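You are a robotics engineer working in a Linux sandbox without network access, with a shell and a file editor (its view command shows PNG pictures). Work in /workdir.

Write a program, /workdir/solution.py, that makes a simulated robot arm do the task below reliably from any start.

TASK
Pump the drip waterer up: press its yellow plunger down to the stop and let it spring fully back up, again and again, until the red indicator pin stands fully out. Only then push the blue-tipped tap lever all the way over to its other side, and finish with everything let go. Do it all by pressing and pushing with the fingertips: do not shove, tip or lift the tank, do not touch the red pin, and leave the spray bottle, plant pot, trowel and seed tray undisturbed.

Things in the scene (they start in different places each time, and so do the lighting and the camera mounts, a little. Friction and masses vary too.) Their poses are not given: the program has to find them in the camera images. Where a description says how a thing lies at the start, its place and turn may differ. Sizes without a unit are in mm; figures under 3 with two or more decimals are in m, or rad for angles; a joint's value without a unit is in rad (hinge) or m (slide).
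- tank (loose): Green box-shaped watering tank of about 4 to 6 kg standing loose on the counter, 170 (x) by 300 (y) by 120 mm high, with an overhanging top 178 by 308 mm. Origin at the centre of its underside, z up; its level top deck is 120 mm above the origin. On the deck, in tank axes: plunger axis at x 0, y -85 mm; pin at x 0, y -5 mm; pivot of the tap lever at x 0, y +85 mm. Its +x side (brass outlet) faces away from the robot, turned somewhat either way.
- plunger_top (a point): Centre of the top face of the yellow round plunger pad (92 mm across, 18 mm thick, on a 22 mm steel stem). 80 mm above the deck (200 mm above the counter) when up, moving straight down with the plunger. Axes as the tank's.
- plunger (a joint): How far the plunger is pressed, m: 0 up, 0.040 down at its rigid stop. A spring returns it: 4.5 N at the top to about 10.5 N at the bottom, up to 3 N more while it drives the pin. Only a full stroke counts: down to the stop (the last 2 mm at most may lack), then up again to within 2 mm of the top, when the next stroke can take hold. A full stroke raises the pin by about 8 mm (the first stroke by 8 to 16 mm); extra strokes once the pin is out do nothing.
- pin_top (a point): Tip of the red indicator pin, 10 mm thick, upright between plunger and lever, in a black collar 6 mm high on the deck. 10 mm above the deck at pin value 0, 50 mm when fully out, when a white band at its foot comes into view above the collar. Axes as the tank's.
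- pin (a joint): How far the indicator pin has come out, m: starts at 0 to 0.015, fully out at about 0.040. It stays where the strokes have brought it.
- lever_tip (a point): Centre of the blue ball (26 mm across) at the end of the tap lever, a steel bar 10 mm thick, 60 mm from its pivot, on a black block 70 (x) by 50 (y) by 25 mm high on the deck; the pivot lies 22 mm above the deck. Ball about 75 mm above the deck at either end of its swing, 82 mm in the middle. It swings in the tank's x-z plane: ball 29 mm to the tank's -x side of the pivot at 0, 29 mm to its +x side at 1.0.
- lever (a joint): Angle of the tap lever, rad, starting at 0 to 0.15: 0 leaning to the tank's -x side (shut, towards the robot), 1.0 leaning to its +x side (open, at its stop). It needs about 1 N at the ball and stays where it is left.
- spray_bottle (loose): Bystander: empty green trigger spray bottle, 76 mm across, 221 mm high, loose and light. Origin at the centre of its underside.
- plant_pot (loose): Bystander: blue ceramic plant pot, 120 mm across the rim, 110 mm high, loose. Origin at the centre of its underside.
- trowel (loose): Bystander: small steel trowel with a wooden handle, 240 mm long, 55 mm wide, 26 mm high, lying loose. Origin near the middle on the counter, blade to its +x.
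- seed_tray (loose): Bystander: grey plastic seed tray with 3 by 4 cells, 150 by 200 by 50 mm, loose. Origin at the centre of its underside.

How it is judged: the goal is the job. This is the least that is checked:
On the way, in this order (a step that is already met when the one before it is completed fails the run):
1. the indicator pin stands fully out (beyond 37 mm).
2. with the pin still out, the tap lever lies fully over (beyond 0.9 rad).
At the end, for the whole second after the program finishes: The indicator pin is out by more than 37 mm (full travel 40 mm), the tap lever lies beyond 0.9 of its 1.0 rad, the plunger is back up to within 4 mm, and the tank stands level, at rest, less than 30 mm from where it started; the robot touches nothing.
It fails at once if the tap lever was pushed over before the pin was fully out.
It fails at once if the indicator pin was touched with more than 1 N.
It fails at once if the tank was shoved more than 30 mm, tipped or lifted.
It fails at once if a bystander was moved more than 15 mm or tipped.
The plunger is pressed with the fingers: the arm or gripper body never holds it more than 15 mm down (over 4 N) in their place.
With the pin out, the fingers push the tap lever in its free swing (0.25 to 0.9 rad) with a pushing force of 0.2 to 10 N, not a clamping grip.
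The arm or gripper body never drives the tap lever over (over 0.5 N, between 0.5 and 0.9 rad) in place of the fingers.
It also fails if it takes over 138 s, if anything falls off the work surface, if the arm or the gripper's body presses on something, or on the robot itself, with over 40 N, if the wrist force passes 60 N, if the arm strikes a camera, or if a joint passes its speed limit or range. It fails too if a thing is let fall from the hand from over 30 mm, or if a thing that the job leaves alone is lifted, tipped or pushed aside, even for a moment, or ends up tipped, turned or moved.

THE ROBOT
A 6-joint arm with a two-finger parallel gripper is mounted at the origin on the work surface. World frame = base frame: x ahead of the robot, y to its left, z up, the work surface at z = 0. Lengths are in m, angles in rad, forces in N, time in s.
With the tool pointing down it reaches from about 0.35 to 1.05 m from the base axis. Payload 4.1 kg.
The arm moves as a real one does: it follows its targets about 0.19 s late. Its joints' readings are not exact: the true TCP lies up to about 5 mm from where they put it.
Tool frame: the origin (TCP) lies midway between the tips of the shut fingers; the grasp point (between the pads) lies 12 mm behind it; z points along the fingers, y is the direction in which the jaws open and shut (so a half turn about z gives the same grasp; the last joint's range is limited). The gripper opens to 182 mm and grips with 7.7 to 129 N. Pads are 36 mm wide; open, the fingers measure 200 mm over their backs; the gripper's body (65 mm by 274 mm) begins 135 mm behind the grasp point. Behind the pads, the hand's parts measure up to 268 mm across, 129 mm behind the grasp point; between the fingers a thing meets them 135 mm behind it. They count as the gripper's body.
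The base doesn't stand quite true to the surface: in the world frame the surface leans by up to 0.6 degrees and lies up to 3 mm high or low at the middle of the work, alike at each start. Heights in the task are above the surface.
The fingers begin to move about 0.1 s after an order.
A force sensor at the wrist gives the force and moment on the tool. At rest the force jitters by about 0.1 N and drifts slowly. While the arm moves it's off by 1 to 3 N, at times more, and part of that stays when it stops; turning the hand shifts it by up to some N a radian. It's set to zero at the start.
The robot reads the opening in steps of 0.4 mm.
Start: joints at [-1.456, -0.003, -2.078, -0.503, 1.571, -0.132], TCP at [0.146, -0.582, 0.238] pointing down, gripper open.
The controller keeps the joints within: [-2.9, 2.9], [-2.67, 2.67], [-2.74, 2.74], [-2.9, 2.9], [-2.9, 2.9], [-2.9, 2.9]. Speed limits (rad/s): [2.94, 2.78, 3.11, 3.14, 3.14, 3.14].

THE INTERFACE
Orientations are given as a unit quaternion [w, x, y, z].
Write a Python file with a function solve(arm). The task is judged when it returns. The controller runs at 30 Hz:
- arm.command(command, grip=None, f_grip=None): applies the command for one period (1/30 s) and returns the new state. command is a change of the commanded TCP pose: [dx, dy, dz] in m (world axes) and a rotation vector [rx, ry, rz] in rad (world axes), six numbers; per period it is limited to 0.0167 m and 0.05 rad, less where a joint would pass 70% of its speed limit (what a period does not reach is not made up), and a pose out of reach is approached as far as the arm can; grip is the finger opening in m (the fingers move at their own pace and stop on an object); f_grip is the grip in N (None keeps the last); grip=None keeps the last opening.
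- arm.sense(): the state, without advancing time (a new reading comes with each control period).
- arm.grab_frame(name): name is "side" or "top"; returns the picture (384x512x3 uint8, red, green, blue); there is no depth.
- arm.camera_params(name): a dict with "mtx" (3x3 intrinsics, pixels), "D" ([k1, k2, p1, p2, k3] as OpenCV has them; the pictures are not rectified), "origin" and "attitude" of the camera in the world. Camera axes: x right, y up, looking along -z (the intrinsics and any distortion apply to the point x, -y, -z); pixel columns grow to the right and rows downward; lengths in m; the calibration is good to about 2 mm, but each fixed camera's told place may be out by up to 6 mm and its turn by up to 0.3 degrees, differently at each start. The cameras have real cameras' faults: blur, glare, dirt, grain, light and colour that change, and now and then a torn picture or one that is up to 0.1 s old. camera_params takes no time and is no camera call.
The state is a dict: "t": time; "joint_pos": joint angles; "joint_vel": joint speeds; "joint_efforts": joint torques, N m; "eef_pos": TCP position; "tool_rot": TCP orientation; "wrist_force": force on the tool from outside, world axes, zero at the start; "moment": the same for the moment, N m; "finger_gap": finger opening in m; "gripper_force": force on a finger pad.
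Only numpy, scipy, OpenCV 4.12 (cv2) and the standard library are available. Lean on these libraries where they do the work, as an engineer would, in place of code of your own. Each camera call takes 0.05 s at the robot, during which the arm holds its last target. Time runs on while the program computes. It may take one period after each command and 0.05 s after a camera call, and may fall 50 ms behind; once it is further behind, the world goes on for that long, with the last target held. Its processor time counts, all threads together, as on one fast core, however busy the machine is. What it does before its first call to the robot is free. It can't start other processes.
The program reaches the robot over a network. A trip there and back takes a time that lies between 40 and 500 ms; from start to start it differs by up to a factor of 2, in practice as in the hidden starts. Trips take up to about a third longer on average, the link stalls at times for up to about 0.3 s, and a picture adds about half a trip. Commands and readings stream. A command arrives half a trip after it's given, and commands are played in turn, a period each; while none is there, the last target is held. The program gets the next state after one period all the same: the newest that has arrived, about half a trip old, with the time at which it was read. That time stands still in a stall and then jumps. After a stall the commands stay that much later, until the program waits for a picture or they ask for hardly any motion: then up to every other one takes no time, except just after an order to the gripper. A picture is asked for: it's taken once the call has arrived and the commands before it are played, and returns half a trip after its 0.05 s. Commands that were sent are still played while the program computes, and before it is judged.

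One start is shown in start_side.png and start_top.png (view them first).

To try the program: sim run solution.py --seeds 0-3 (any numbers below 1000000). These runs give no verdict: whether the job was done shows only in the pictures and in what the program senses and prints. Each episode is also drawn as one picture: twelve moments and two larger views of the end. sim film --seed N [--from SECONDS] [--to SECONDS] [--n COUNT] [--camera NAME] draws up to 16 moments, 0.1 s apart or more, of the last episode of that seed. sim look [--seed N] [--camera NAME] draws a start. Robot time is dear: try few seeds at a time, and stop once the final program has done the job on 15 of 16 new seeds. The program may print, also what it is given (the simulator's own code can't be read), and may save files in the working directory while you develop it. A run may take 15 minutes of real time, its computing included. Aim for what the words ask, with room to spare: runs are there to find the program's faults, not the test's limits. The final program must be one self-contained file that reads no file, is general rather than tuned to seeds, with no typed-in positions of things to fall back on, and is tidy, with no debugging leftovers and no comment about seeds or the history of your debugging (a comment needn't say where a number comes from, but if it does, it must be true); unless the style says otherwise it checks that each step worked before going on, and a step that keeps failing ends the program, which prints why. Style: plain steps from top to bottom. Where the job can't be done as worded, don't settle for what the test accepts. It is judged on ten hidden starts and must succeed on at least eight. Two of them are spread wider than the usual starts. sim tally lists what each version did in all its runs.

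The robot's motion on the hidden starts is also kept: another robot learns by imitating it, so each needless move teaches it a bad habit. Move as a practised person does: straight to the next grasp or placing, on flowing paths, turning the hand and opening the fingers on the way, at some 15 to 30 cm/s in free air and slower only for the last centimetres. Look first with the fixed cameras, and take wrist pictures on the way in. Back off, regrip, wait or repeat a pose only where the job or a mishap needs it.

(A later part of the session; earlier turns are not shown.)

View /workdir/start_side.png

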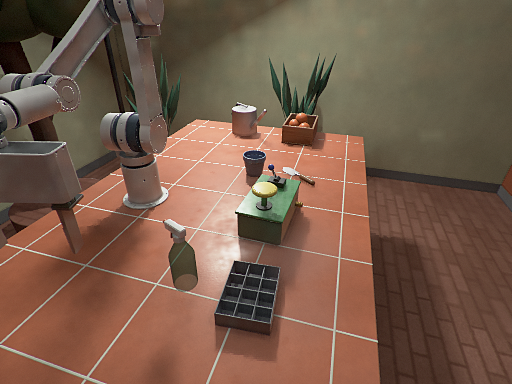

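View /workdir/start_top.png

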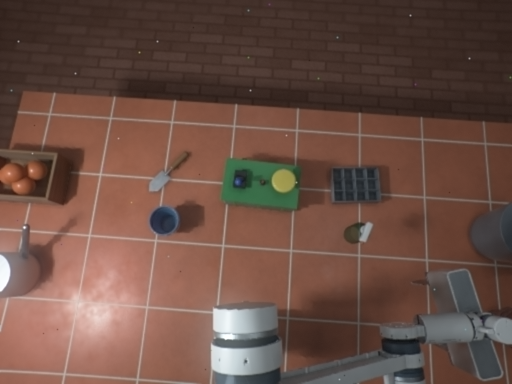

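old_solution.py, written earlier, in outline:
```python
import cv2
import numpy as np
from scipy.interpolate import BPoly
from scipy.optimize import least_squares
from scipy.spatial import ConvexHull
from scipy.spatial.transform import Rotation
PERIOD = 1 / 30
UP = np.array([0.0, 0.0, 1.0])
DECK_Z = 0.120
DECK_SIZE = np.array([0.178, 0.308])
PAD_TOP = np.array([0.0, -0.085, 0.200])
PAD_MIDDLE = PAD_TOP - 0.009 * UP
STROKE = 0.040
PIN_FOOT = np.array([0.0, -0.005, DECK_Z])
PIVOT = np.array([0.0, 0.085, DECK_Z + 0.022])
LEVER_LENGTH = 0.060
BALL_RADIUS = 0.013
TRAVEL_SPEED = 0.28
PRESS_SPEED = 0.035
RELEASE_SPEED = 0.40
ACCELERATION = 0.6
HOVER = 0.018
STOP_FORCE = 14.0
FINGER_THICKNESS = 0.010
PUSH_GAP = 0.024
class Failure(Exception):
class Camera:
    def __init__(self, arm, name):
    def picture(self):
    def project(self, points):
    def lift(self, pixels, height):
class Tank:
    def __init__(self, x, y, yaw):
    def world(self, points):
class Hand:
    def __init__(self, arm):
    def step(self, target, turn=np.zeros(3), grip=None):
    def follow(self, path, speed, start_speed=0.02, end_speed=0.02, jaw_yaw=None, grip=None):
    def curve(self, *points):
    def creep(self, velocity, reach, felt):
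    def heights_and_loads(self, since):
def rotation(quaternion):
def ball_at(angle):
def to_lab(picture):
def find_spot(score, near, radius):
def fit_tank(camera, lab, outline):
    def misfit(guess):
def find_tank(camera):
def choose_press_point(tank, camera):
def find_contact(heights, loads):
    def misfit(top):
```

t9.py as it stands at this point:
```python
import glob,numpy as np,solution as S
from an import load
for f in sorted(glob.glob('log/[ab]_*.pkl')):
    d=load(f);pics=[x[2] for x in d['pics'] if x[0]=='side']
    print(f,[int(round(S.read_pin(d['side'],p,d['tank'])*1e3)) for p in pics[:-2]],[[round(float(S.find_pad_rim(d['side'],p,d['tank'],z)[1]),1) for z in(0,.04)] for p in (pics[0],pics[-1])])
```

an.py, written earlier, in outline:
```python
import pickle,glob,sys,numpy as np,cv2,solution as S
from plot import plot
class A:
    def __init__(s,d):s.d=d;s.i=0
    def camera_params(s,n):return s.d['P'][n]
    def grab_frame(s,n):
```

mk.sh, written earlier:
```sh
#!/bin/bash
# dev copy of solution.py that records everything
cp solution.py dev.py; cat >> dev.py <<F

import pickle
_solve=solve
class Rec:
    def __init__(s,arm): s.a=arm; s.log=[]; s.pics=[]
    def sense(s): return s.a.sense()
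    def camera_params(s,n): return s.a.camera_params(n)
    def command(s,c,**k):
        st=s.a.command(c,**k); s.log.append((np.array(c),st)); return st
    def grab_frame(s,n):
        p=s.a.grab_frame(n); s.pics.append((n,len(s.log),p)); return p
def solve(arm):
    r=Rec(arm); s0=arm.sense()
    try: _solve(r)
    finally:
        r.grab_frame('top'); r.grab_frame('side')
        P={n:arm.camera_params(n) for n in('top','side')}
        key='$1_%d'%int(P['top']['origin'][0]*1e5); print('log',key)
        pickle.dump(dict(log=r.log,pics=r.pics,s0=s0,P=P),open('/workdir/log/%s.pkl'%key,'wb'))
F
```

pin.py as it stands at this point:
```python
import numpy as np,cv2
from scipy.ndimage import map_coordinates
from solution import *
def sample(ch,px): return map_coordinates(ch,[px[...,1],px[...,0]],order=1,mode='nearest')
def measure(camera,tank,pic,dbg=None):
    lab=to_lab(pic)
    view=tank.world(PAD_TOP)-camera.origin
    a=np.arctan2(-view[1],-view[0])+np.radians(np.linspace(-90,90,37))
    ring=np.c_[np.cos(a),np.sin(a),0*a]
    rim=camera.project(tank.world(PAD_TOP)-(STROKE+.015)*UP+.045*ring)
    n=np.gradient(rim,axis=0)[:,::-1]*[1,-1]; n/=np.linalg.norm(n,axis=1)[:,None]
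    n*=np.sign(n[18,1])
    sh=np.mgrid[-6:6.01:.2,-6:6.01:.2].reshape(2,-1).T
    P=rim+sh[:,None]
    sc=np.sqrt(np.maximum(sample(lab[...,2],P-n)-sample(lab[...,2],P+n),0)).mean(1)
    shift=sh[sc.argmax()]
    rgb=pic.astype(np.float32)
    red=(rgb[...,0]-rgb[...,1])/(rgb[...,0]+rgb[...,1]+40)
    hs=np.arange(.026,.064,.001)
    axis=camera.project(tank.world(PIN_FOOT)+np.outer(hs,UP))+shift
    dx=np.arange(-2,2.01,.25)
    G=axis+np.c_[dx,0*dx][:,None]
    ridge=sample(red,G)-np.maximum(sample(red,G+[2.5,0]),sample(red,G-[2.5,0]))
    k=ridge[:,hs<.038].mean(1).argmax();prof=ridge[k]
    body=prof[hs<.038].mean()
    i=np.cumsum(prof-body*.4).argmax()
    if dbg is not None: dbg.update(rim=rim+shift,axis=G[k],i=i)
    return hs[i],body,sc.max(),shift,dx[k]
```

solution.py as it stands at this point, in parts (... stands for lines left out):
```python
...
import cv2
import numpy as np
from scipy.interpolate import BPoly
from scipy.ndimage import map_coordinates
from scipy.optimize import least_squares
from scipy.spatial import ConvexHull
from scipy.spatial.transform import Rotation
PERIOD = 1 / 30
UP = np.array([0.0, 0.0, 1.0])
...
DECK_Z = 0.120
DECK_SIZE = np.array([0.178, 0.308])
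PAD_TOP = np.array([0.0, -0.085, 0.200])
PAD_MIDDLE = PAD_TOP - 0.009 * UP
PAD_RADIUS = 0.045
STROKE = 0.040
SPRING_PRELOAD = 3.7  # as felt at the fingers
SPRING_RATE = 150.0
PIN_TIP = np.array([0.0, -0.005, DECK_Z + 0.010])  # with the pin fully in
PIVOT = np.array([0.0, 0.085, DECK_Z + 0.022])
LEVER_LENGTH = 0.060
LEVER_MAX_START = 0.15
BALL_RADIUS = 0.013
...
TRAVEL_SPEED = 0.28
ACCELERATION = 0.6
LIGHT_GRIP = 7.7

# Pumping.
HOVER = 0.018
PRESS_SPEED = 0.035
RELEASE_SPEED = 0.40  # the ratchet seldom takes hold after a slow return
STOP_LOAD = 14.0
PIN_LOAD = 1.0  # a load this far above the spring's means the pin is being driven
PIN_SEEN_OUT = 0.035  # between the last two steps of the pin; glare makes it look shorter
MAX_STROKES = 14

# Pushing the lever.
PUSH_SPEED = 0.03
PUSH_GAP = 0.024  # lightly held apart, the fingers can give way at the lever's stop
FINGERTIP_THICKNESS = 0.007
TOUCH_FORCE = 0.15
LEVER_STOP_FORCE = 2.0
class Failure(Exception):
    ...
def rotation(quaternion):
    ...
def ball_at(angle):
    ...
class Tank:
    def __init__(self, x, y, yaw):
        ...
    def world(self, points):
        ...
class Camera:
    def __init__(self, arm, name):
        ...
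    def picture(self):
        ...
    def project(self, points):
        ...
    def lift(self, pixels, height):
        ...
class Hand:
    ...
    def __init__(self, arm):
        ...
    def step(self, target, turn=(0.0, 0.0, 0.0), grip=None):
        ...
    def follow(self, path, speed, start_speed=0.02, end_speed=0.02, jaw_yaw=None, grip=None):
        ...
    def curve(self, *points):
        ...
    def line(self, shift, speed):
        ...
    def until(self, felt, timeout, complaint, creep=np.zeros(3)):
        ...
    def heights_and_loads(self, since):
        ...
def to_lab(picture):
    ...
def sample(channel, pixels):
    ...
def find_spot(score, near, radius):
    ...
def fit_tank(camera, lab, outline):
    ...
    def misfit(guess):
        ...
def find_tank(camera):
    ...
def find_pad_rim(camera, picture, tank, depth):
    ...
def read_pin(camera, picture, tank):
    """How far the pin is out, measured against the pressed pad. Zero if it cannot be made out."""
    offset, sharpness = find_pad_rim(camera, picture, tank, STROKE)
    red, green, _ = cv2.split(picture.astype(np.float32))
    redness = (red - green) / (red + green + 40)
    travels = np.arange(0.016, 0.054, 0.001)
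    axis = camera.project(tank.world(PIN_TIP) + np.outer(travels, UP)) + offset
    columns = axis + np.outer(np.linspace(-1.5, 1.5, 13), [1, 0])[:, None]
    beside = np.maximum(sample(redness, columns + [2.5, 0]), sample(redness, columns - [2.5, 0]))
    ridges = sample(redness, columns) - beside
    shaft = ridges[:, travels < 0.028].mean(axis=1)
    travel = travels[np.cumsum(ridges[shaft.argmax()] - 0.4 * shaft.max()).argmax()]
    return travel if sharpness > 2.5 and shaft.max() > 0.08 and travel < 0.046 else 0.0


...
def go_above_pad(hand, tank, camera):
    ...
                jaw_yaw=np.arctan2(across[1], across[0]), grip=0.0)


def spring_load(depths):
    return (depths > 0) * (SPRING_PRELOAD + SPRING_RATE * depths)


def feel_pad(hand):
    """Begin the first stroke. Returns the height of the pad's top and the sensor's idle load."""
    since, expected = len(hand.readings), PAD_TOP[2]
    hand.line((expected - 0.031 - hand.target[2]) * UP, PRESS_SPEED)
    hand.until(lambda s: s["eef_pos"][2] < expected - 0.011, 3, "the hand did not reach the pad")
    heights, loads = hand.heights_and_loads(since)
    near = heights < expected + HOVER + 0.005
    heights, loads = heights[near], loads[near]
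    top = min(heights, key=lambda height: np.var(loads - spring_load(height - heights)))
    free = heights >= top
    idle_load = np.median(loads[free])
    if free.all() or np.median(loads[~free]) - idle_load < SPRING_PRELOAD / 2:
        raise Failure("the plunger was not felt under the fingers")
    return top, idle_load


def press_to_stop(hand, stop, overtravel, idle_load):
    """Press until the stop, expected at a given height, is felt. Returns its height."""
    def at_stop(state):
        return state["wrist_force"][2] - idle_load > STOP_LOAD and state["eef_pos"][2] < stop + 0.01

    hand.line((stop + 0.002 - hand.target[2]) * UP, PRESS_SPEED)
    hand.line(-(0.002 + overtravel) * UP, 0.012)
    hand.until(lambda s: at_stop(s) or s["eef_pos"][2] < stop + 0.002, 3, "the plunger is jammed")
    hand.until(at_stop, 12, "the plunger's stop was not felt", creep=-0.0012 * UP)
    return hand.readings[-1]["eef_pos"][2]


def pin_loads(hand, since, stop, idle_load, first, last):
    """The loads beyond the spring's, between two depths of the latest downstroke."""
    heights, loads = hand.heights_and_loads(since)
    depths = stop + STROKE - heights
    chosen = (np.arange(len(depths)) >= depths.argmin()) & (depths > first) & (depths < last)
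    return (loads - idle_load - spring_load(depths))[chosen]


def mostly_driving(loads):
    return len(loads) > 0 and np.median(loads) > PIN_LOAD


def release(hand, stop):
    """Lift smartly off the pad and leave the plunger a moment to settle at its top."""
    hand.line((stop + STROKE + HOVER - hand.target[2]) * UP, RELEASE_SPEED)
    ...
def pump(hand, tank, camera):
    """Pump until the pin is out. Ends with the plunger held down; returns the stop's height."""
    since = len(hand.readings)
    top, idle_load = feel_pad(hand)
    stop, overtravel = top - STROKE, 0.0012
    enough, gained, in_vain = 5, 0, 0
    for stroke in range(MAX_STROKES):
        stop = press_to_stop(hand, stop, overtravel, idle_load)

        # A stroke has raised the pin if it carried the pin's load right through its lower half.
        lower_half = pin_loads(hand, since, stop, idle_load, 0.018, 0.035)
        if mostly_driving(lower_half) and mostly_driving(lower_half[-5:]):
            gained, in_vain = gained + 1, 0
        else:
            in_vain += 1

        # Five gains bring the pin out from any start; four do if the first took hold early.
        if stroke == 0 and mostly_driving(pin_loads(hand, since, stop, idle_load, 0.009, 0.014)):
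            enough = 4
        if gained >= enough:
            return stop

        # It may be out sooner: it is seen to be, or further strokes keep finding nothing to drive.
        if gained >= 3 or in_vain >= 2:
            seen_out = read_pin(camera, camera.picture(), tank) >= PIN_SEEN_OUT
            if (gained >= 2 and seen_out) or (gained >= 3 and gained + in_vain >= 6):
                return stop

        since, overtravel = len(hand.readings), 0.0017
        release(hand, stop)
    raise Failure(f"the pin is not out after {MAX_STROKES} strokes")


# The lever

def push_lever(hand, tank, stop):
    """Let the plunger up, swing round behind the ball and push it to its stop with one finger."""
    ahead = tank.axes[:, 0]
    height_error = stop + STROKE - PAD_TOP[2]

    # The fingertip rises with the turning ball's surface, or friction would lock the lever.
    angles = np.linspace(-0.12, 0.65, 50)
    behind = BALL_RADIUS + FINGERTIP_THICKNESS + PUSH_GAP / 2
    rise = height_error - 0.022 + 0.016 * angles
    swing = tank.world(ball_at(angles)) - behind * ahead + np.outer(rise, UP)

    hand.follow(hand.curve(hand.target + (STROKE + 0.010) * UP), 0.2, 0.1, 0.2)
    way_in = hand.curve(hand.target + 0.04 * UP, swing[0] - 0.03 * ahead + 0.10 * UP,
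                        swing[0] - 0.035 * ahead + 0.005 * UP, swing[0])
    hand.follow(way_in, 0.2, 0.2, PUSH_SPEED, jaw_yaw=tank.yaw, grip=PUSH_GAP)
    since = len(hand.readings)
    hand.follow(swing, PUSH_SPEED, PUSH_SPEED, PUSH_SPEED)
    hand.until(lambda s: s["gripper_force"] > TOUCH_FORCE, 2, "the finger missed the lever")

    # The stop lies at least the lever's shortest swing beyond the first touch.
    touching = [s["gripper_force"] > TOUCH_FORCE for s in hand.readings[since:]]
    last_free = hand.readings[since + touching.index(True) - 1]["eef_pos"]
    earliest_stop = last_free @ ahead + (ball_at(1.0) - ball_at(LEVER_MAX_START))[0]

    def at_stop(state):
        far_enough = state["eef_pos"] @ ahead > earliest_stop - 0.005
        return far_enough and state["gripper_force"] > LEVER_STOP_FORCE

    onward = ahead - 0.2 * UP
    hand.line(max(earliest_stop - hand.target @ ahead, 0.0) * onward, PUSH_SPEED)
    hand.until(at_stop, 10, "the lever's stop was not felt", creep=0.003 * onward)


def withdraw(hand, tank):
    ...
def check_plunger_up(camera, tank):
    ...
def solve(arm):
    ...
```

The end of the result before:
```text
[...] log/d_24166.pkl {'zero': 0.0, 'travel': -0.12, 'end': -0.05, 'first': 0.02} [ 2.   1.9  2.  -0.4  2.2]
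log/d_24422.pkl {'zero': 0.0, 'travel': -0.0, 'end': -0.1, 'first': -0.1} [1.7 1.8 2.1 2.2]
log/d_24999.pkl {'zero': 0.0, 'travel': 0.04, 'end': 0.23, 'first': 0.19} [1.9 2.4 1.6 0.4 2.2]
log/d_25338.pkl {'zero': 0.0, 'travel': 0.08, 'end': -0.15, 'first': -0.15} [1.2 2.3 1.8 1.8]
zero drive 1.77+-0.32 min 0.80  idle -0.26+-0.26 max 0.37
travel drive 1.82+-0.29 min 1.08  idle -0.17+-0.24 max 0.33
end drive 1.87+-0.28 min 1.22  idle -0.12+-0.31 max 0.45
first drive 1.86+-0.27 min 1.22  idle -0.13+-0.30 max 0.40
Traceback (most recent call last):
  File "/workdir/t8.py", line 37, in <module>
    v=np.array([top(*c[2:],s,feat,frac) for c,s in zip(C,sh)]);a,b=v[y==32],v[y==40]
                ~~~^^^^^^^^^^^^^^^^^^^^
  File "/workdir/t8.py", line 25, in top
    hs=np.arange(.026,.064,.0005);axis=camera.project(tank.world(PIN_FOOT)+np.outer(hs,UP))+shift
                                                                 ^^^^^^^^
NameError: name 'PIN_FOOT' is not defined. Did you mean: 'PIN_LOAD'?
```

```bash
cd /workdir; sed -i 's/from solution import/from old_solution import/' pin.py; python3 t8.py
```

```text
0.62 ratio ('d', 'max') 0.55 24.5 34.0 30.0 44.0 3.1 4.0
0.62 ratio ('d', 'max') 0.4 25.0 35.0 30.5 44.5 3.4 4.0
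0.62 ratio ('d', 'max') 0.25 25.0 36.0 31.0 45.0 3.7 3.9
0.62 ratio ('a', 'max') 0.55 24.5 34.0 30.0 43.0 3.0 3.9
0.62 lab ('d', 'max') 0.55 23.5 33.0 28.0 40.5 3.1 3.9
0.58 ratio ('r40', 'max') 0.55 24.5 34.0 30.0 43.0 3.0 4.1
0.58 ratio ('r40', 'max') 0.4 25.0 35.0 30.5 44.5 3.2 4.1
0.58 ratio ('r10', 'mean') 0.55 24.5 34.5 30.5 46.5 3.2 4.5
0.58 ratio ('r10', 'max') 0.4 25.0 35.0 31.0 44.5 3.2 4.1
0.58 ratio ('a', 'max') 0.4 25.0 35.0 30.5 43.5 3.3 3.9
0.58 ratio ('a', 'max') 0.25 25.5 36.0 31.0 45.5 3.5 3.9
0.58 lab ('r40', 'max') 0.55 23.5 32.5 28.5 42.0 2.8 3.9
0.58 lab ('d', 'mean') 0.7 23.5 33.0 27.5 41.0 3.2 4.2
0.58 lab ('d', 'max') 0.7 23.5 31.5 27.0 40.0 2.7 4.2
```

```bash
cd /workdir; python3 - <<'E'
s=open('solution.py').read()
def rep(a,b):
    global s
    assert s.count(a)==1,a
    s=s.replace(a,b)
rep("- 0.4 * shaft.max()","- 0.55 * shaft.max()")
rep("PIN_LOAD = 1.0 ","PIN_LOAD = 0.9 ")
rep("PIN_SEEN_OUT = 0.035  # between","PIN_SEEN_OUT = 0.0355  # between")
rep('''def feel_pad(hand):
    """Begin the first stroke. Returns the height of the pad's top and the sensor's idle load."""''','''def feel_pad(hand, idle_load):
    """Begin the first stroke. Returns the height of the pad's top."""''')
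rep('''    free = heights >= top
    idle_load = np.median(loads[free])
    if free.all() or np.median(loads[~free]) - idle_load < SPRING_PRELOAD / 2:''','''    pressed = loads[heights < top]
    if len(pressed) == 0 or np.median(pressed) - idle_load < SPRING_PRELOAD / 2:''')
rep("    return top, idle_load\n","    return top\n")
rep('''    top, idle_load = feel_pad(hand)
    stop, overtravel = top - STROKE, 0.0012''','''    idle_load = np.median(hand.heights_and_loads(0)[1])
    stop, overtravel = feel_pad(hand, idle_load) - STROKE, 0.0012''')
rep('''def mostly_driving(loads):
    return len(loads) > 0 and np.median(loads) > PIN_LOAD''','''def mostly_above(loads, level):
    return len(loads) > 0 and np.median(loads) > level''')
rep("mostly_driving(lower_half) and mostly_driving(lower_half[-5:])","mostly_above(lower_half, PIN_LOAD) and mostly_above(lower_half[-5:], PIN_LOAD)")
rep('''        if stroke == 0 and mostly_driving(pin_loads(hand, since, stop, idle_load, 0.009, 0.014)):
            enough = 4
''','''        if stroke == 0:
            early = pin_loads(hand, since, stop, idle_load, 0.011, 0.015)
            enough = 4 if mostly_above(early, 1.4 * PIN_LOAD) else 5
''')
rep("    enough, gained, in_vain = 5, 0, 0\n","    gained = in_vain = 0\n")
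rep('''        # It may be out sooner: it is seen to be, or further strokes keep finding nothing to drive.
        if gained >= 3 or in_vain >= 2:
            seen_out = read_pin(camera, camera.picture(), tank) >= PIN_SEEN_OUT
            if (gained >= 2 and seen_out) or (gained >= 3 and gained + in_vain >= 6):
                return stop
''','''        # It may be out sooner. Each stroke beyond the third makes that likelier, so the picture
        # need show less; after three such strokes the feel alone decides.
        beyond = gained + in_vain - 3
        if gained >= 3 and beyond >= 3:
            return stop
        if gained >= 2 and beyond >= 0 and (gained >= 3 or in_vain >= 2):
            if read_pin(camera, camera.picture(), tank) > PIN_SEEN_OUT - 0.002 * min(beyond, 2):
                return stop
''')
rep("        if gained >= 2 and beyond >= 0 and (gained >= 3 or in_vain >= 2):","        if gained >= 3 or (gained == 2 and in_vain >= 3):")
open('solution.py','w').write(s)
E
python3 t9.py | cut -c1-50; ./mk.sh k; sim run dev.py --seeds 100-107 | grep -v -e printed -e drawn
cat > chk.py <<'E'
import glob,sys,numpy as np,cv2,solution as S
from an import load
rows=[]
for f in sorted(glob.glob('log/%s_*.pkl'%sys.argv[1])):
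    d=load(f);T=d['tank'];tops=[x[2] for x in d['pics'] if x[0]=='top'];sides=[x for x in d['pics'] if x[0]=='side']
    pads=[d['top'].lift([S.find_spot(S.to_lab(p)[...,2],d['top'].project(T.world(S.PAD_MIDDLE)),22)[0]],.191)[0] for p in(tops[0],tops[-1])]
    p=d['p'];gf=d['gf'];m=np.where((p[:,1]>60)&(d['t']>10)&(gf>.15))[0];j=m[(gf[m]>2)&(p[m,0]>-20)][0];free=m[m<j][:-5]
    print(f,'pose',T.origin[:2].round(2),int(np.degrees(T.yaw)),'tank moved %.1f'%(np.linalg.norm(pads[1]-pads[0])*1e3),'swing %.1f'%(p[j,0]-p[m[0]-1,0]),'push max %.1f'%np.linalg.norm(d['F'][free],axis=1).max(),'over %.1f'%(p[m,0].max()-p[j,0]))
    u,v=d['side'].project(T.world([0,0,.17])).astype(int);a,b=d['top'].project(T.world([0,0,.12])).astype(int)
    cr=lambda im:cv2.resize(im[v-25:v+25,u-25:u+25,::-1],None,fx=5,fy=5,interpolation=cv2.INTER_CUBIC)
    r=np.hstack([cr(sides[-3][2] if len(sides)>2 else sides[0][2]),cr(sides[-1][2]),cv2.resize(cv2.absdiff(tops[0],tops[-1])[60:330,80:450],(440,250))*2]);cv2.putText(r,f[4:-4],(510,20),0,.6,(255,255,255));rows.append(r)
if len(rows)%2:rows.append(rows[0]*0)
cv2.imwrite('m.png',np.vstack([np.hstack(rows[i:i+2]) for i in range(0,len(rows),2)]))
E
python3 chk.py k
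```

View /workdir/m.png

```text
log/a_25296.pkl [24, 26, 37, 37, 37, 37] [[1.2, 4.
log/a_25995.pkl [0, 0, 24, 28] [[1.1, 5.2], [5.1, 
log/a_26704.pkl [20, 30, 30, 35, 35, 35, 35] [[0.8
log/a_28027.pkl [0, 21, 27, 32] [[1.6, 3.4], [3.4,
log/b_24067.pkl [0, 0, 23, 23, 31] [[1.5, 5.0], [4
log/b_24956.pkl [0, 21, 26, 33] [[1.9, 4.2], [3.4,
log/b_25294.pkl [22, 27, 35, 35, 36] [[2.1, 3.2], 
log/b_26099.pkl [0, 24, 32, 40] [[2.4, 4.1], [3.7,
log/b_27296.pkl [0, 25, 25, 30] [[1.5, 4.9], [4.8,
log/b_27369.pkl [19, 26, 30, 30, 38] [[1.3, 4.1], 
log/b_27764.pkl [23, 24, 32, 36, 36, 36] [[2.3, 3.
log/b_27947.pkl [0, 27, 35, 29, 30] [[3.3, 3.7], [
seed 100: ran (29.71 s)
  peaks (forces smoothed over 0.04 s; joint_speed as a share of its limit): {'wrist_N': 29.42, 'joint_speed': 0.29}
      loads 0.018 19 1.9 2.0 t 6.2
      loads 0.011 3 2.0 2.0 t 6.2
      loads 0.018 15 2.0 1.6 t 9.7
      loads 0.018 16 1.7 2.1 t 13.7
      seen 34
      loads 0.018 16 0.1 -0.2 t 17.9
      seen 34
    Done: the pin is out, the lever is over and the plunger is up.
    log k_26965
seed 101: ran (28.69 s)
  peaks (forces smoothed over 0.04 s; joint_speed as a share of its limit): {'wrist_N': 30.92, 'joint_speed': 0.27}
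      loads 0.018 17 1.3 1.0 t 8.8
      loads 0.011 4 1.7 1.7 t 8.8
      loads 0.018 15 1.5 1.9 t 12.5
      loads 0.018 13 1.8 1.6 t 15.8
      seen 26
      loads 0.018 15 2.0 1.8 t 19.6
    Done: the pin is out, the lever is over and the plunger is up.
    log k_25741
seed 102: ran (37.18 s, 0.05 s of it while the program computed)
  peaks (forces smoothed over 0.04 s; joint_speed as a share of its limit): {'wrist_N': 30.49, 'joint_speed': 0.27}
      loads 0.018 15 1.9 2.1 t 6.5
      loads 0.011 4 1.8 1.8 t 6.5
      loads 0.018 15 2.2 2.2 t 9.5
      loads 0.018 10 1.8 0.8 t 12.8
      loads 0.018 13 1.7 1.6 t 16.1
      seen 31
      loads 0.018 15 0.2 -0.2 t 19.5
      seen 32
      loads 0.018 15 -0.2 -0.2 t 23.6
      seen 31
      loads 0.018 13 0.2 0.2 t 27.1
    Done: the pin is out, the lever is over and the plunger is up.
    log k_25246
seed 103: ran (29.84 s)
  peaks (forces smoothed over 0.04 s; joint_speed as a share of its limit): {'wrist_N': 36.63, 'joint_speed': 0.32}
      loads 0.018 23 1.5 2.0 t 6.9
      loads 0.011 3 1.8 1.8 t 6.9
      loads 0.018 15 1.3 1.2 t 10.8
      loads 0.018 16 1.7 1.5 t 14.7
      seen 30
      loads 0.018 14 1.6 1.6 t 19.3
    Done: the pin is out, the lever is over and the plunger is up.
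    log k_26310
seed 104: ran (40.08 s)
  peaks (forces smoothed over 0.04 s; joint_speed as a share of its limit): {'wrist_N': 27.38, 'joint_speed': 0.23}
      loads 0.018 16 1.8 1.8 t 7.0
      loads 0.011 3 1.0 1.0 t 7.0
      loads 0.018 16 2.1 1.9 t 10.9
      loads 0.018 15 0.0 0.1 t 14.3
      loads 0.018 14 2.0 1.6 t 17.9
      seen 23
      loads 0.018 15 1.8 1.6 t 22.2
      seen 29
      loads 0.018 17 -0.0 -0.1 t 26.1
      seen 30
      loads 0.018 15 -0.1 0.1 t 30.1
    Done: the pin is out, the lever is over and the plunger is up.
    log k_27604
seed 105: ran (29.72 s, 0.06 s of it while the program computed)
  peaks (forces smoothed over 0.04 s; joint_speed as a share of its limit): {'wrist_N': 33.94, 'joint_speed': 0.26}
      loads 0.018 18 1.6 1.6 t 7.4
      loads 0.011 3 2.0 2.0 t 7.4
      loads 0.018 16 1.9 1.7 t 10.5
      loads 0.018 15 -0.1 0.1 t 13.7
      loads 0.018 14 1.6 1.1 t 17.6
      seen 37
    Done: the pin is out, the lever is over and the plunger is up.
    log k_24760
seed 106: ran (31.32 s)
  peaks (forces smoothed over 0.04 s; joint_speed as a share of its limit): {'wrist_N': 30.19, 'joint_speed': 0.25}
      loads 0.018 23 2.0 2.2 t 8.2
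      loads 0.011 4 1.3 1.3 t 8.2
      loads 0.018 13 2.0 1.8 t 12.2
      loads 0.018 15 2.5 2.4 t 16.0
      seen 30
      loads 0.018 11 2.2 1.7 t 19.9
    Done: the pin is out, the lever is over and the plunger is up.
    log k_25033
seed 107: ran (29.62 s)
  peaks (forces smoothed over 0.04 s; joint_speed as a share of its limit): {'wrist_N': 48.2, 'joint_speed': 0.39}
      loads 0.018 18 1.8 1.6 t 6.6
      loads 0.011 4 1.2 1.2 t 6.6
      loads 0.018 14 1.8 1.2 t 9.7
      loads 0.018 15 1.5 1.4 t 13.3
      seen 27
      loads 0.018 13 2.1 2.1 t 17.1
      seen 35
    Done: the pin is out, the lever is over and the plunger is up.
    log k_24657
8 run
log/k_24657.pkl pose [ 0.5  -0.09] -34 tank moved 0.1 swing 57.2 push max 5.5 over 1.2
log/k_24760.pkl pose [0.54 0.15] 9 tank moved 6.1 swing 55.1 push max 2.4 over 1.5
log/k_25033.pkl pose [ 0.58 -0.  ] -9 tank moved 7.3 swing 55.0 push max 3.3 over 1.7
log/k_25246.pkl pose [0.54 0.02] -8 tank moved 8.3 swing 54.3 push max 2.8 over 1.0
log/k_25741.pkl pose [0.55 0.06] -11 tank moved 5.6 swing 51.4 push max 2.4 over 0.8
log/k_26310.pkl pose [ 0.44 -0.16] -19 tank moved 2.1 swing 51.3 push max 2.7 over 2.2
log/k_26965.pkl pose [ 0.63 -0.01] -27 tank moved 2.2 swing 56.2 push max 5.8 over 0.8
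log/k_27604.pkl pose [0.65 0.13] 0 tank moved 4.1 swing 53.0 push max 8.7 over 0.6
```

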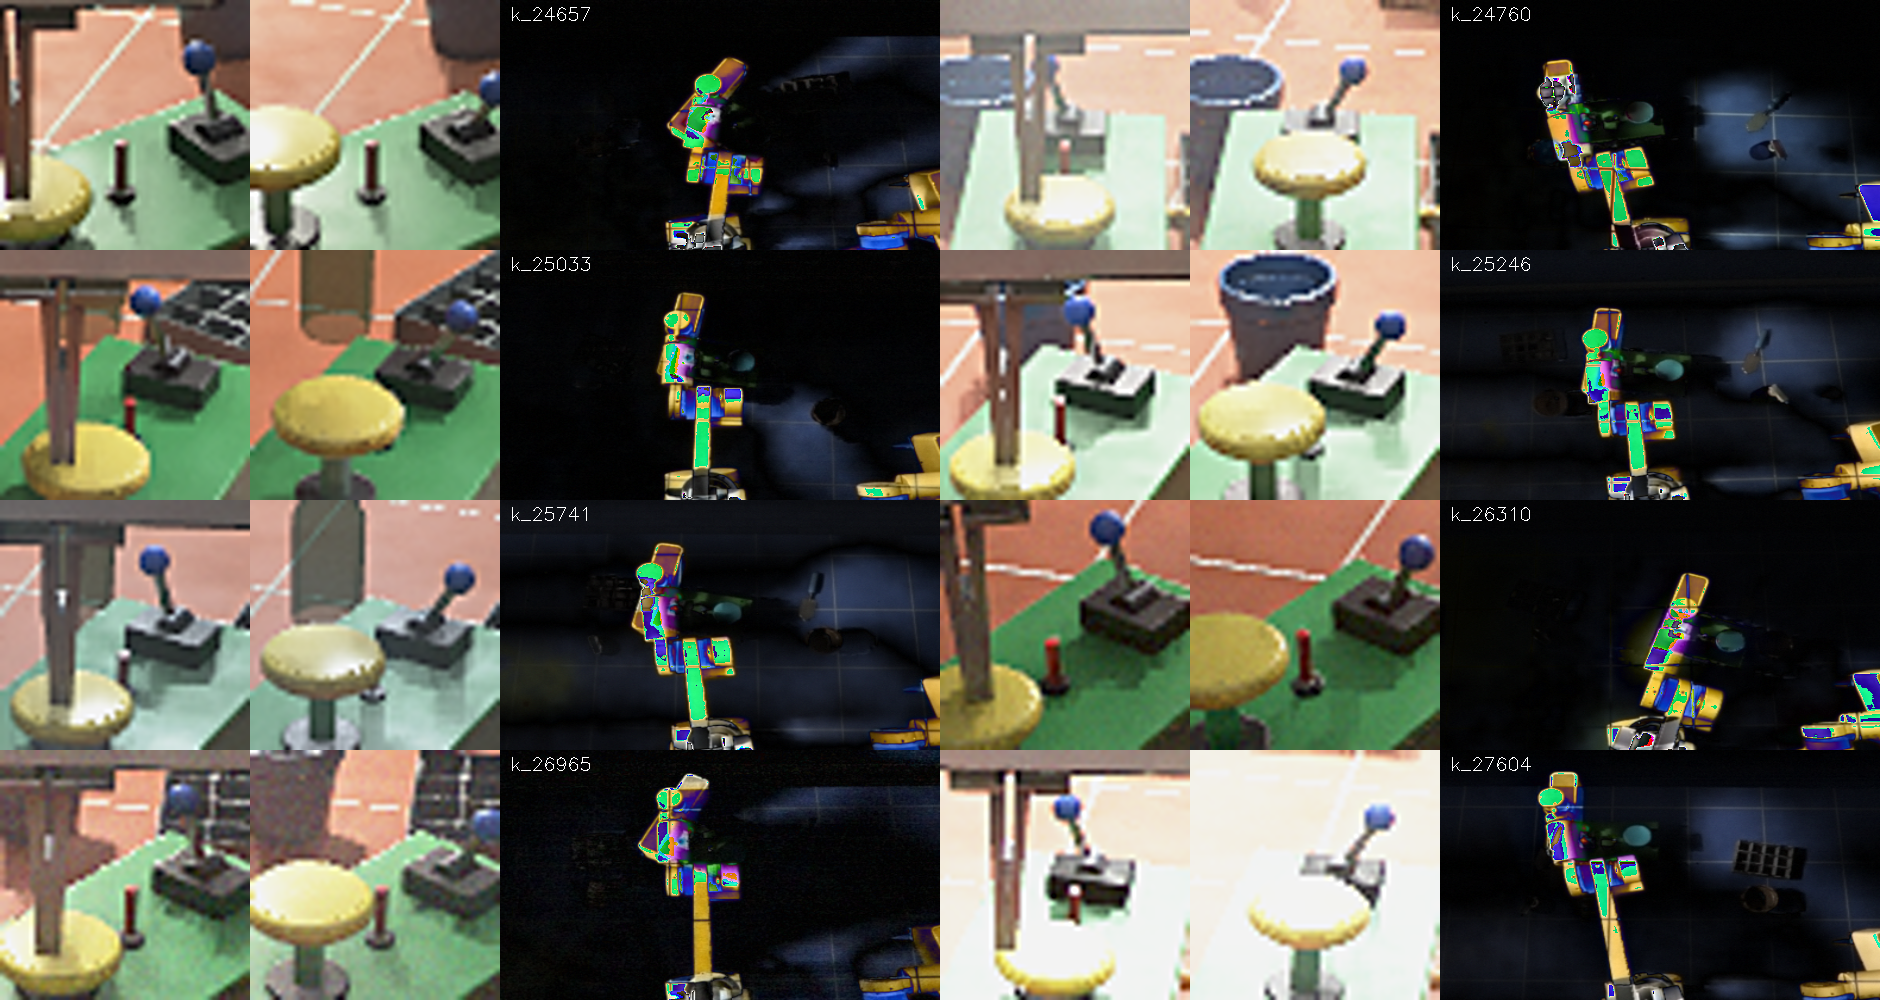

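```bash
cd /workdir; python3 an.py 'k_2[47]6[50]'; python3 - <<'E'
import numpy as np,cv2
from an import load
ims=[]
for k in('k_24657','k_26310','k_26965','b_24956','d_24166','d_25338'):
    d=load('log/%s.pkl'%k);s=[x[2] for x in d['pics'] if x[0]=='side']
    u,v=d['side'].project(d['tank'].world([0,-.005,.145])).astype(int)
    ims.append(np.vstack([cv2.resize(x[v-12:v+12,u-8:u+8,::-1],None,fx=18,fy=18,interpolation=cv2.INTER_NEAREST) for x in(s[0],s[-1])]))
cv2.imwrite('m.png',np.hstack(ims))
d=load('log/k_24657.pkl');n=np.linalg.norm(d['F'],axis=1);i=n.argmax();np.set_printoptions(suppress=True,linewidth=150)
print(np.c_[d['t'],d['c'],d['p'],d['F']][i-12:i+10].round(1))
E
```

View /workdir/m.png

View /workdir/pl.png

```text
[[ 13.2   0.  -85.  159.4   1.5 -85.6 162.1  -3.1  -5.   13. ]
 [ 13.3   0.  -85.  159.3   1.5 -85.6 162.1  -3.5  -4.9  13.2]
 [ 13.3   0.  -85.  159.3   1.5 -85.6 162.1  -3.8  -5.2  13.8]
 [ 13.4   0.  -85.  159.2   1.5 -85.6 162.1  -4.3  -5.2  14.2]
 [ 14.1   0.  -85.  172.6   1.8 -85.6 161.9 -25.7  -8.3  39.6]
 [ 14.2   0.  -85.  185.9   1.8 -85.6 161.9 -25.8  -8.4  39.5]
 [ 14.2   0.  -85.  199.2   1.8 -85.6 161.9 -25.8  -8.4  39.5]
 [ 14.3   0.  -85.  212.6   1.8 -85.6 161.9 -25.9  -8.4  39.6]
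 [ 14.3   0.  -85.  220.1   1.8 -85.6 161.9 -25.9  -8.4  39.6]
 [ 14.3   0.  -85.  220.1   1.8 -85.6 161.9 -26.   -8.5  39.5]
 [ 14.4   0.  -85.  220.1   1.8 -85.6 161.9 -26.1  -8.4  39.6]
 [ 14.4   0.  -85.  220.1   1.8 -85.6 161.9 -26.   -8.6  39.7]
 [ 14.4   0.  -85.  220.1   1.8 -85.6 161.9 -26.   -8.5  39.7]
 [ 14.4   0.  -85.  218.9   1.8 -85.6 161.9 -26.   -8.6  39.5]
 [ 14.5   0.  -85.  217.7   1.8 -85.6 161.9 -25.9  -8.5  39.6]
 [ 14.5   0.  -85.  216.6   1.8 -85.6 161.9 -26.   -8.4  39.6]
 [ 14.6   0.  -85.  215.4   1.8 -85.6 161.9 -26.   -8.5  39.6]
 [ 14.6   0.  -85.  214.2   1.8 -85.6 161.9 -26.   -8.3  39.5]
 [ 14.6   0.  -85.  213.1   1.8 -85.6 161.9 -26.   -8.5  39.6]
 [ 14.6   0.  -85.  211.9   1.7 -85.6 161.9 -20.9  -7.6  35.1]
 [ 14.7   0.  -85.  210.7   0.7 -85.6 162.1  13.4   0.   10.8]
 [ 14.7   0.  -85.  209.6  -1.6 -85.9 163.2  10.5   2.9   6.5]]
```

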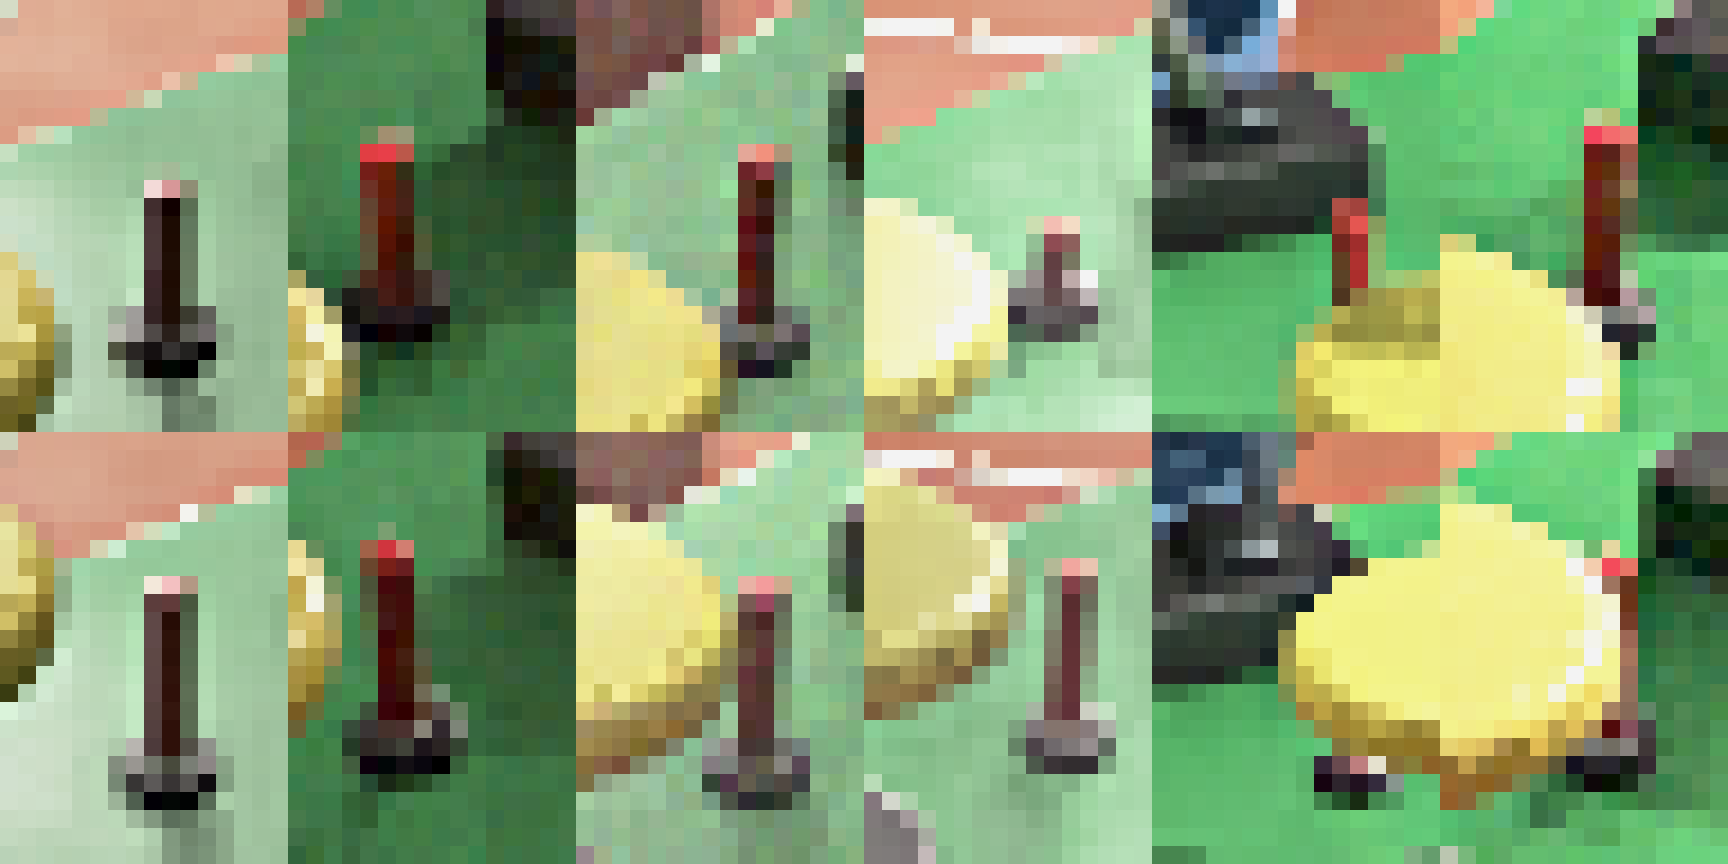

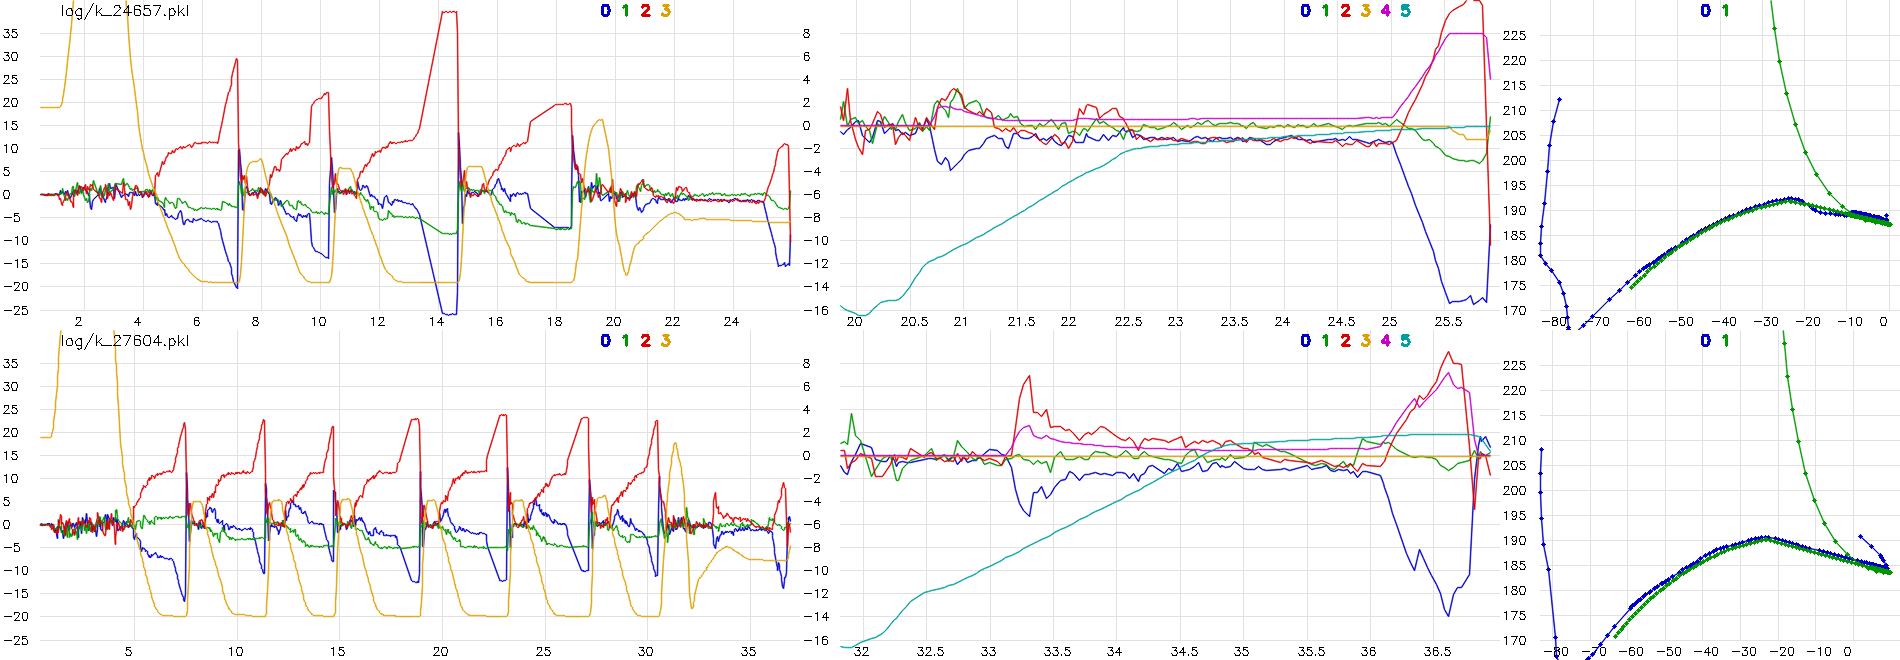

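```bash
cd /workdir; python3 - <<'E'
s=open('solution.py').read()
def rep(a,b):
    global s
    assert s.count(a)==1,a
    s=s.replace(a,b)
a=s.index("def press_to_stop");b=s.index("def pin_loads")
s=s[:a]+'''def press_to_stop(hand, stop, idle_load, known):
    """Press down to the stop, whose height is known or only expected. Returns its height."""
    def at_stop(state):
        above = state["eef_pos"][2] - stop
        felt = state["wrist_force"][2] - idle_load > STOP_LOAD and above < 0.01
        return felt or (known and above < 0.0001)

    # The arm lags a little under load, more so after a reversal. It is also very stiff and its
    # readings are late, so the last fraction of a millimetre is crept.
    lag = 0.0017 if known else 0.0012
    hand.line((stop + 0.002 - hand.target[2]) * UP, PRESS_SPEED)
    hand.line(-(0.002 + lag) * UP, 0.012)
    hand.until(lambda s: at_stop(s) or s["eef_pos"][2] < stop + 0.002, 3, "the plunger is jammed")
    hand.until(at_stop, 15, "the plunger's stop was not felt", creep=-0.001 * UP)
    return stop if known else hand.readings[-1]["eef_pos"][2]


'''+s[b:]
rep("    stop, overtravel = feel_pad(hand, idle_load) - STROKE, 0.0012","    stop = feel_pad(hand, idle_load) - STROKE")
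rep("press_to_stop(hand, stop, overtravel, idle_load)","press_to_stop(hand, stop, idle_load, known=stroke > 0)")
rep("since, overtravel = len(hand.readings), 0.0017","since = len(hand.readings)")
rep("0.022 + 0.016 * angles","0.026 + 0.022 * angles")
rep("    hand.follow(hand.curve(hand.target + (STROKE + 0.010) * UP), 0.2, 0.1, 0.2)\n","    hand.line((STROKE + 0.013) * UP, RELEASE_SPEED)\n")
open('solution.py','w').write(s)
E
cat > t11.py <<'E'
import glob,numpy as np
from an import load
for f in sorted(glob.glob('log/[abck]_*.pkl')):
    d=load(f);_,u=np.unique(d['t'],return_index=True);p=d['p'][u];F=d['F'][u,2]
    n=np.argmax((p[:,1]>-30)&(d['t'][u]>10));p=p[:n];F=F[:n];stop=np.median(p[F>14,2])
    dep=stop+40-p[:,2];ex=F-3.7-.15*dep;out=[]
    for i in [i for i in range(1,n) if dep[i-1]<5<=dep[i]]:
        j=i
        while j<n and F[j]<14:j+=1
        k=np.arange(i,j);k=k[dep[k]>15]
        if np.median(ex[k][dep[k]<33])<.8:
            g=np.arange(26,39,.25);out.append(float(g[np.argmin([np.var(ex[k]-np.clip((dep[k]-x)*.4,0,1.8)) for x in g])]))
        else: out.append('+')
    print(f,out)
E
python3 t11.py; ./mk.sh l; sim run dev.py --seeds 107,104,200,201 | grep -v -e printed -e drawn; python3 chk.py l
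```

```text
log/a_25296.pkl ['+', '+', '+', 35.25, 34.0, 35.5]
log/a_25995.pkl ['+', '+', '+', '+']
log/a_26704.pkl ['+', '+', 37.5, '+', 34.0, 35.0, 33.25]
log/a_28027.pkl ['+', '+', '+', '+']
log/b_24067.pkl ['+', '+', '+', 33.75, '+']
log/b_24956.pkl ['+', '+', '+', '+']
log/b_25294.pkl ['+', '+', '+', 34.5, 35.5]
log/b_26099.pkl ['+', '+', '+', '+']
log/b_27296.pkl ['+', '+', '+', '+']
log/b_27369.pkl ['+', '+', '+', 33.75, '+']
log/b_27764.pkl ['+', '+', '+', '+', 35.5, 35.25]
log/b_27947.pkl ['+', '+', '+', 34.75, 35.5]
log/c_25995.pkl ['+', '+', '+', '+', 35.25, 35.0, 35.0]
log/c_27296.pkl ['+', '+', '+', '+', 35.25, 35.0, 35.25]
log/k_24657.pkl ['+', '+', '+', '+']
log/k_24760.pkl ['+', '+', 33.5, '+']
log/k_25033.pkl ['+', '+', '+', '+']
log/k_25246.pkl ['+', '+', '+', '+', 36.0, 35.5, 35.5]
log/k_25741.pkl ['+', '+', '+', '+']
log/k_26310.pkl ['+', '+', '+', '+']
log/k_26965.pkl ['+', '+', '+', 34.25]
log/k_27604.pkl ['+', '+', 34.0, '+', '+', 35.75, 35.5]
seed 107: ran (32.32 s)
  peaks (forces smoothed over 0.04 s; joint_speed as a share of its limit): {'wrist_N': 32.51, 'joint_speed': 0.39}
      loads 0.018 18 1.8 1.6 t 6.7
      loads 0.011 4 1.2 1.2 t 6.7
      loads 0.018 15 1.7 1.3 t 9.7
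      loads 0.018 15 -0.3 -0.6 t 12.7
      loads 0.018 14 1.7 1.4 t 15.8
      seen 27
      loads 0.018 14 2.1 2.0 t 19.8
      seen 34
    Done: the pin is out, the lever is over and the plunger is up.
    log l_24657
seed 104: ran (35.78 s, 0.05 s of it while the program computed)
  peaks (forces smoothed over 0.04 s; joint_speed as a share of its limit): {'wrist_N': 24.63, 'joint_speed': 0.23}
      loads 0.018 16 1.8 1.8 t 7.1
      loads 0.011 3 1.0 1.0 t 7.1
      loads 0.018 16 2.2 2.0 t 10.7
      loads 0.018 16 2.0 2.0 t 14.0
      seen 24
      loads 0.018 15 2.0 1.7 t 18.3
      seen 30
      loads 0.018 14 -0.2 -0.1 t 22.1
      seen 30
      loads 0.018 15 -0.0 -0.1 t 25.9
    Done: the pin is out, the lever is over and the plunger is up.
    log l_27604
seed 200: ran (29.93 s, 0.05 s of it while the program computed)
  peaks (forces smoothed over 0.04 s; joint_speed as a share of its limit): {'wrist_N': 27.08, 'joint_speed': 0.28}
      loads 0.018 16 1.8 2.1 t 6.9
      loads 0.011 4 1.1 1.1 t 6.9
      loads 0.018 12 2.0 1.7 t 10.9
      loads 0.018 15 1.2 1.4 t 14.2
      seen 27
      loads 0.018 10 1.8 2.1 t 18.9
      seen 35
    Done: the pin is out, the lever is over and the plunger is up.
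    log l_27028
seed 201: ran (34.76 s)
  peaks (forces smoothed over 0.04 s; joint_speed as a share of its limit): {'wrist_N': 26.48, 'joint_speed': 0.23}
      loads 0.018 16 2.2 2.1 t 8.9
      loads 0.011 3 2.1 2.1 t 8.9
      loads 0.018 16 2.3 1.9 t 13.3
      loads 0.018 9 2.0 1.9 t 17.1
      seen 27
      loads 0.018 16 1.9 2.0 t 22.2
    Done: the pin is out, the lever is over and the plunger is up.
    log l_26289
4 run
log/l_24657.pkl pose [ 0.5  -0.09] -34 tank moved 0.3 swing 57.7 push max 3.7 over 1.1
log/l_26289.pkl pose [0.66 0.02] -16 tank moved 7.5 swing 57.4 push max 2.9 over 1.6
log/l_27028.pkl pose [ 0.6  -0.05] -25 tank moved 3.1 swing 51.7 push max 2.7 over 1.3
log/l_27604.pkl pose [0.65 0.13] 0 tank moved 4.1 swing 52.8 push max 4.4 over 1.0
```

```bash
cd /workdir; python3 - <<'E'
s=open('solution.py').read()
a=s.index("        # Five gains bring");b=s.index("        since = len(hand.readings)\n        release")
s=s[:a]+'''        # Five gains bring the pin out from any start; four do if the first took hold early.
        if stroke == 0:
            early = pin_loads(hand, since, stop, idle_load, 0.011, 0.015)
            enough = 4 if mostly_above(early, 1.4 * PIN_LOAD) else 5
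        if gained >= enough:
            return stop

        # It is out sooner if further strokes find nothing left to drive.
        if (gained == 4 and in_vain >= 1) or (gained == 3 and in_vain >= 3):
            return stop

        # Or if it is seen to be. The more strokes have been made, the less the picture need show.
        if gained >= 3 or (gained == 2 and in_vain >= 3):
            needed = PIN_SEEN_OUT - 0.002 * min(gained + in_vain - 3, 2)
            if read_pin(camera, camera.picture(), tank) > needed:
                return stop

'''+s[b:]
open('solution.py','w').write(s)
E
./mk.sh o; python3 - <<'E'
s=open('/workdir/dev.py').read()
s=s.replace("        if gained >= enough:\n","        if in_vain < 4:\n            since = len(hand.readings); release(hand, stop); continue\n        if True:\n")
open('/workdir/dev.py','w').write(s)
E
sim run dev.py --seeds 100 | grep -v -e printed -e drawn
python3 - <<'E'
s=open('chk.py').read()
s=s.replace("    p=d['p'];gf","""    uu,vv=d['top'].project(T.world([0,-.11,.12])).astype(int)
    aa=[np.clip(S.to_lab(x)[vv-40:vv+40,uu-14:uu+40,1],-8,8).copy() for x in(tops[0],tops[-1])]
    w=cv2.findTransformECC(aa[0],aa[1],np.eye(2,3,dtype=np.float32),cv2.MOTION_TRANSLATION)[1];pads=[np.zeros(2),w[:,2]*.004]
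    p=d['p'];gf""")
open('chk.py','w').write(s)
E
python3 chk.py '[kl]'; python3 - <<'E'
import numpy as np,cv2
from an import load
for k in('k_24657','k_26310','k_26965','b_24956'):
    d=load('log/%s.pkl'%k);T=d['tank'];c=d['side'];f=T.world([0,-.005,.12]);v=f-c.origin;v[2]=0;v/=np.linalg.norm(v)
    print(k,[round(c.project(f-.011*v)[1]-c.project(f+.005*v+[0,0,.01+h])[1],1) for h in(.032,.037,.04)],'px/10mm',(c.project(f+[.005,0,0])-c.project(f-[.005,0,0]))[0].round(2))
E
```

```text
seed 100: ran (38.44 s, 0.1 s of it while the program computed)
  peaks (forces smoothed over 0.04 s; joint_speed as a share of its limit): {'wrist_N': 26.09, 'joint_speed': 0.28}
      loads 0.018 18 2.0 2.1 t 7.0
      loads 0.011 3 1.7 1.7 t 7.0
      loads 0.018 13 2.0 2.0 t 10.8
      loads 0.018 15 2.1 2.3 t 14.0
      loads 0.018 15 0.2 0.2 t 17.4
      loads 0.018 17 0.2 0.4 t 20.4
      loads 0.018 17 0.7 0.7 t 23.8
      loads 0.018 11 0.0 0.3 t 27.4
    Done: the pin is out, the lever is over and the plunger is up.
    log o_26965
1 run
log/k_24657.pkl pose [ 0.5  -0.09] -34 tank moved 0.4 swing 57.2 push max 5.5 over 1.2
log/k_24760.pkl pose [0.54 0.15] 9 tank moved 1.2 swing 55.1 push max 2.4 over 1.5
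log/k_25033.pkl pose [ 0.58 -0.  ] -9 tank moved 0.9 swing 55.0 push max 3.3 over 1.7
log/k_25246.pkl pose [0.54 0.02] -8 tank moved 0.5 swing 54.3 push max 2.8 over 1.0
log/k_25741.pkl pose [0.55 0.06] -11 tank moved 1.9 swing 51.4 push max 2.4 over 0.8
log/k_26310.pkl pose [ 0.44 -0.16] -19 tank moved 1.1 swing 51.3 push max 2.7 over 2.2
log/k_26965.pkl pose [ 0.63 -0.01] -27 tank moved 1.6 swing 56.2 push max 5.8 over 0.8
log/k_27604.pkl pose [0.65 0.13] 0 tank moved 1.0 swing 53.0 push max 8.7 over 0.6
log/l_24657.pkl pose [ 0.5  -0.09] -34 tank moved 0.4 swing 57.7 push max 3.7 over 1.1
log/l_26289.pkl pose [0.66 0.02] -16 tank moved 0.9 swing 57.4 push max 2.9 over 1.6
log/l_27028.pkl pose [ 0.6  -0.05] -25 tank moved 0.7 swing 51.7 push max 2.7 over 1.3
log/l_27604.pkl pose [0.65 0.13] 0 tank moved 0.8 swing 52.8 push max 4.4 over 1.0
k_24657 [np.float64(12.2), np.float64(13.4), np.float64(14.1)] px/10mm 2.56
k_26310 [np.float64(12.6), np.float64(13.8), np.float64(14.5)] px/10mm 2.65
k_26965 [np.float64(11.9), np.float64(13.1), np.float64(13.8)] px/10mm 2.61
b_24956 [np.float64(10.8), np.float64(11.9), np.float64(12.5)] px/10mm 2.35
```

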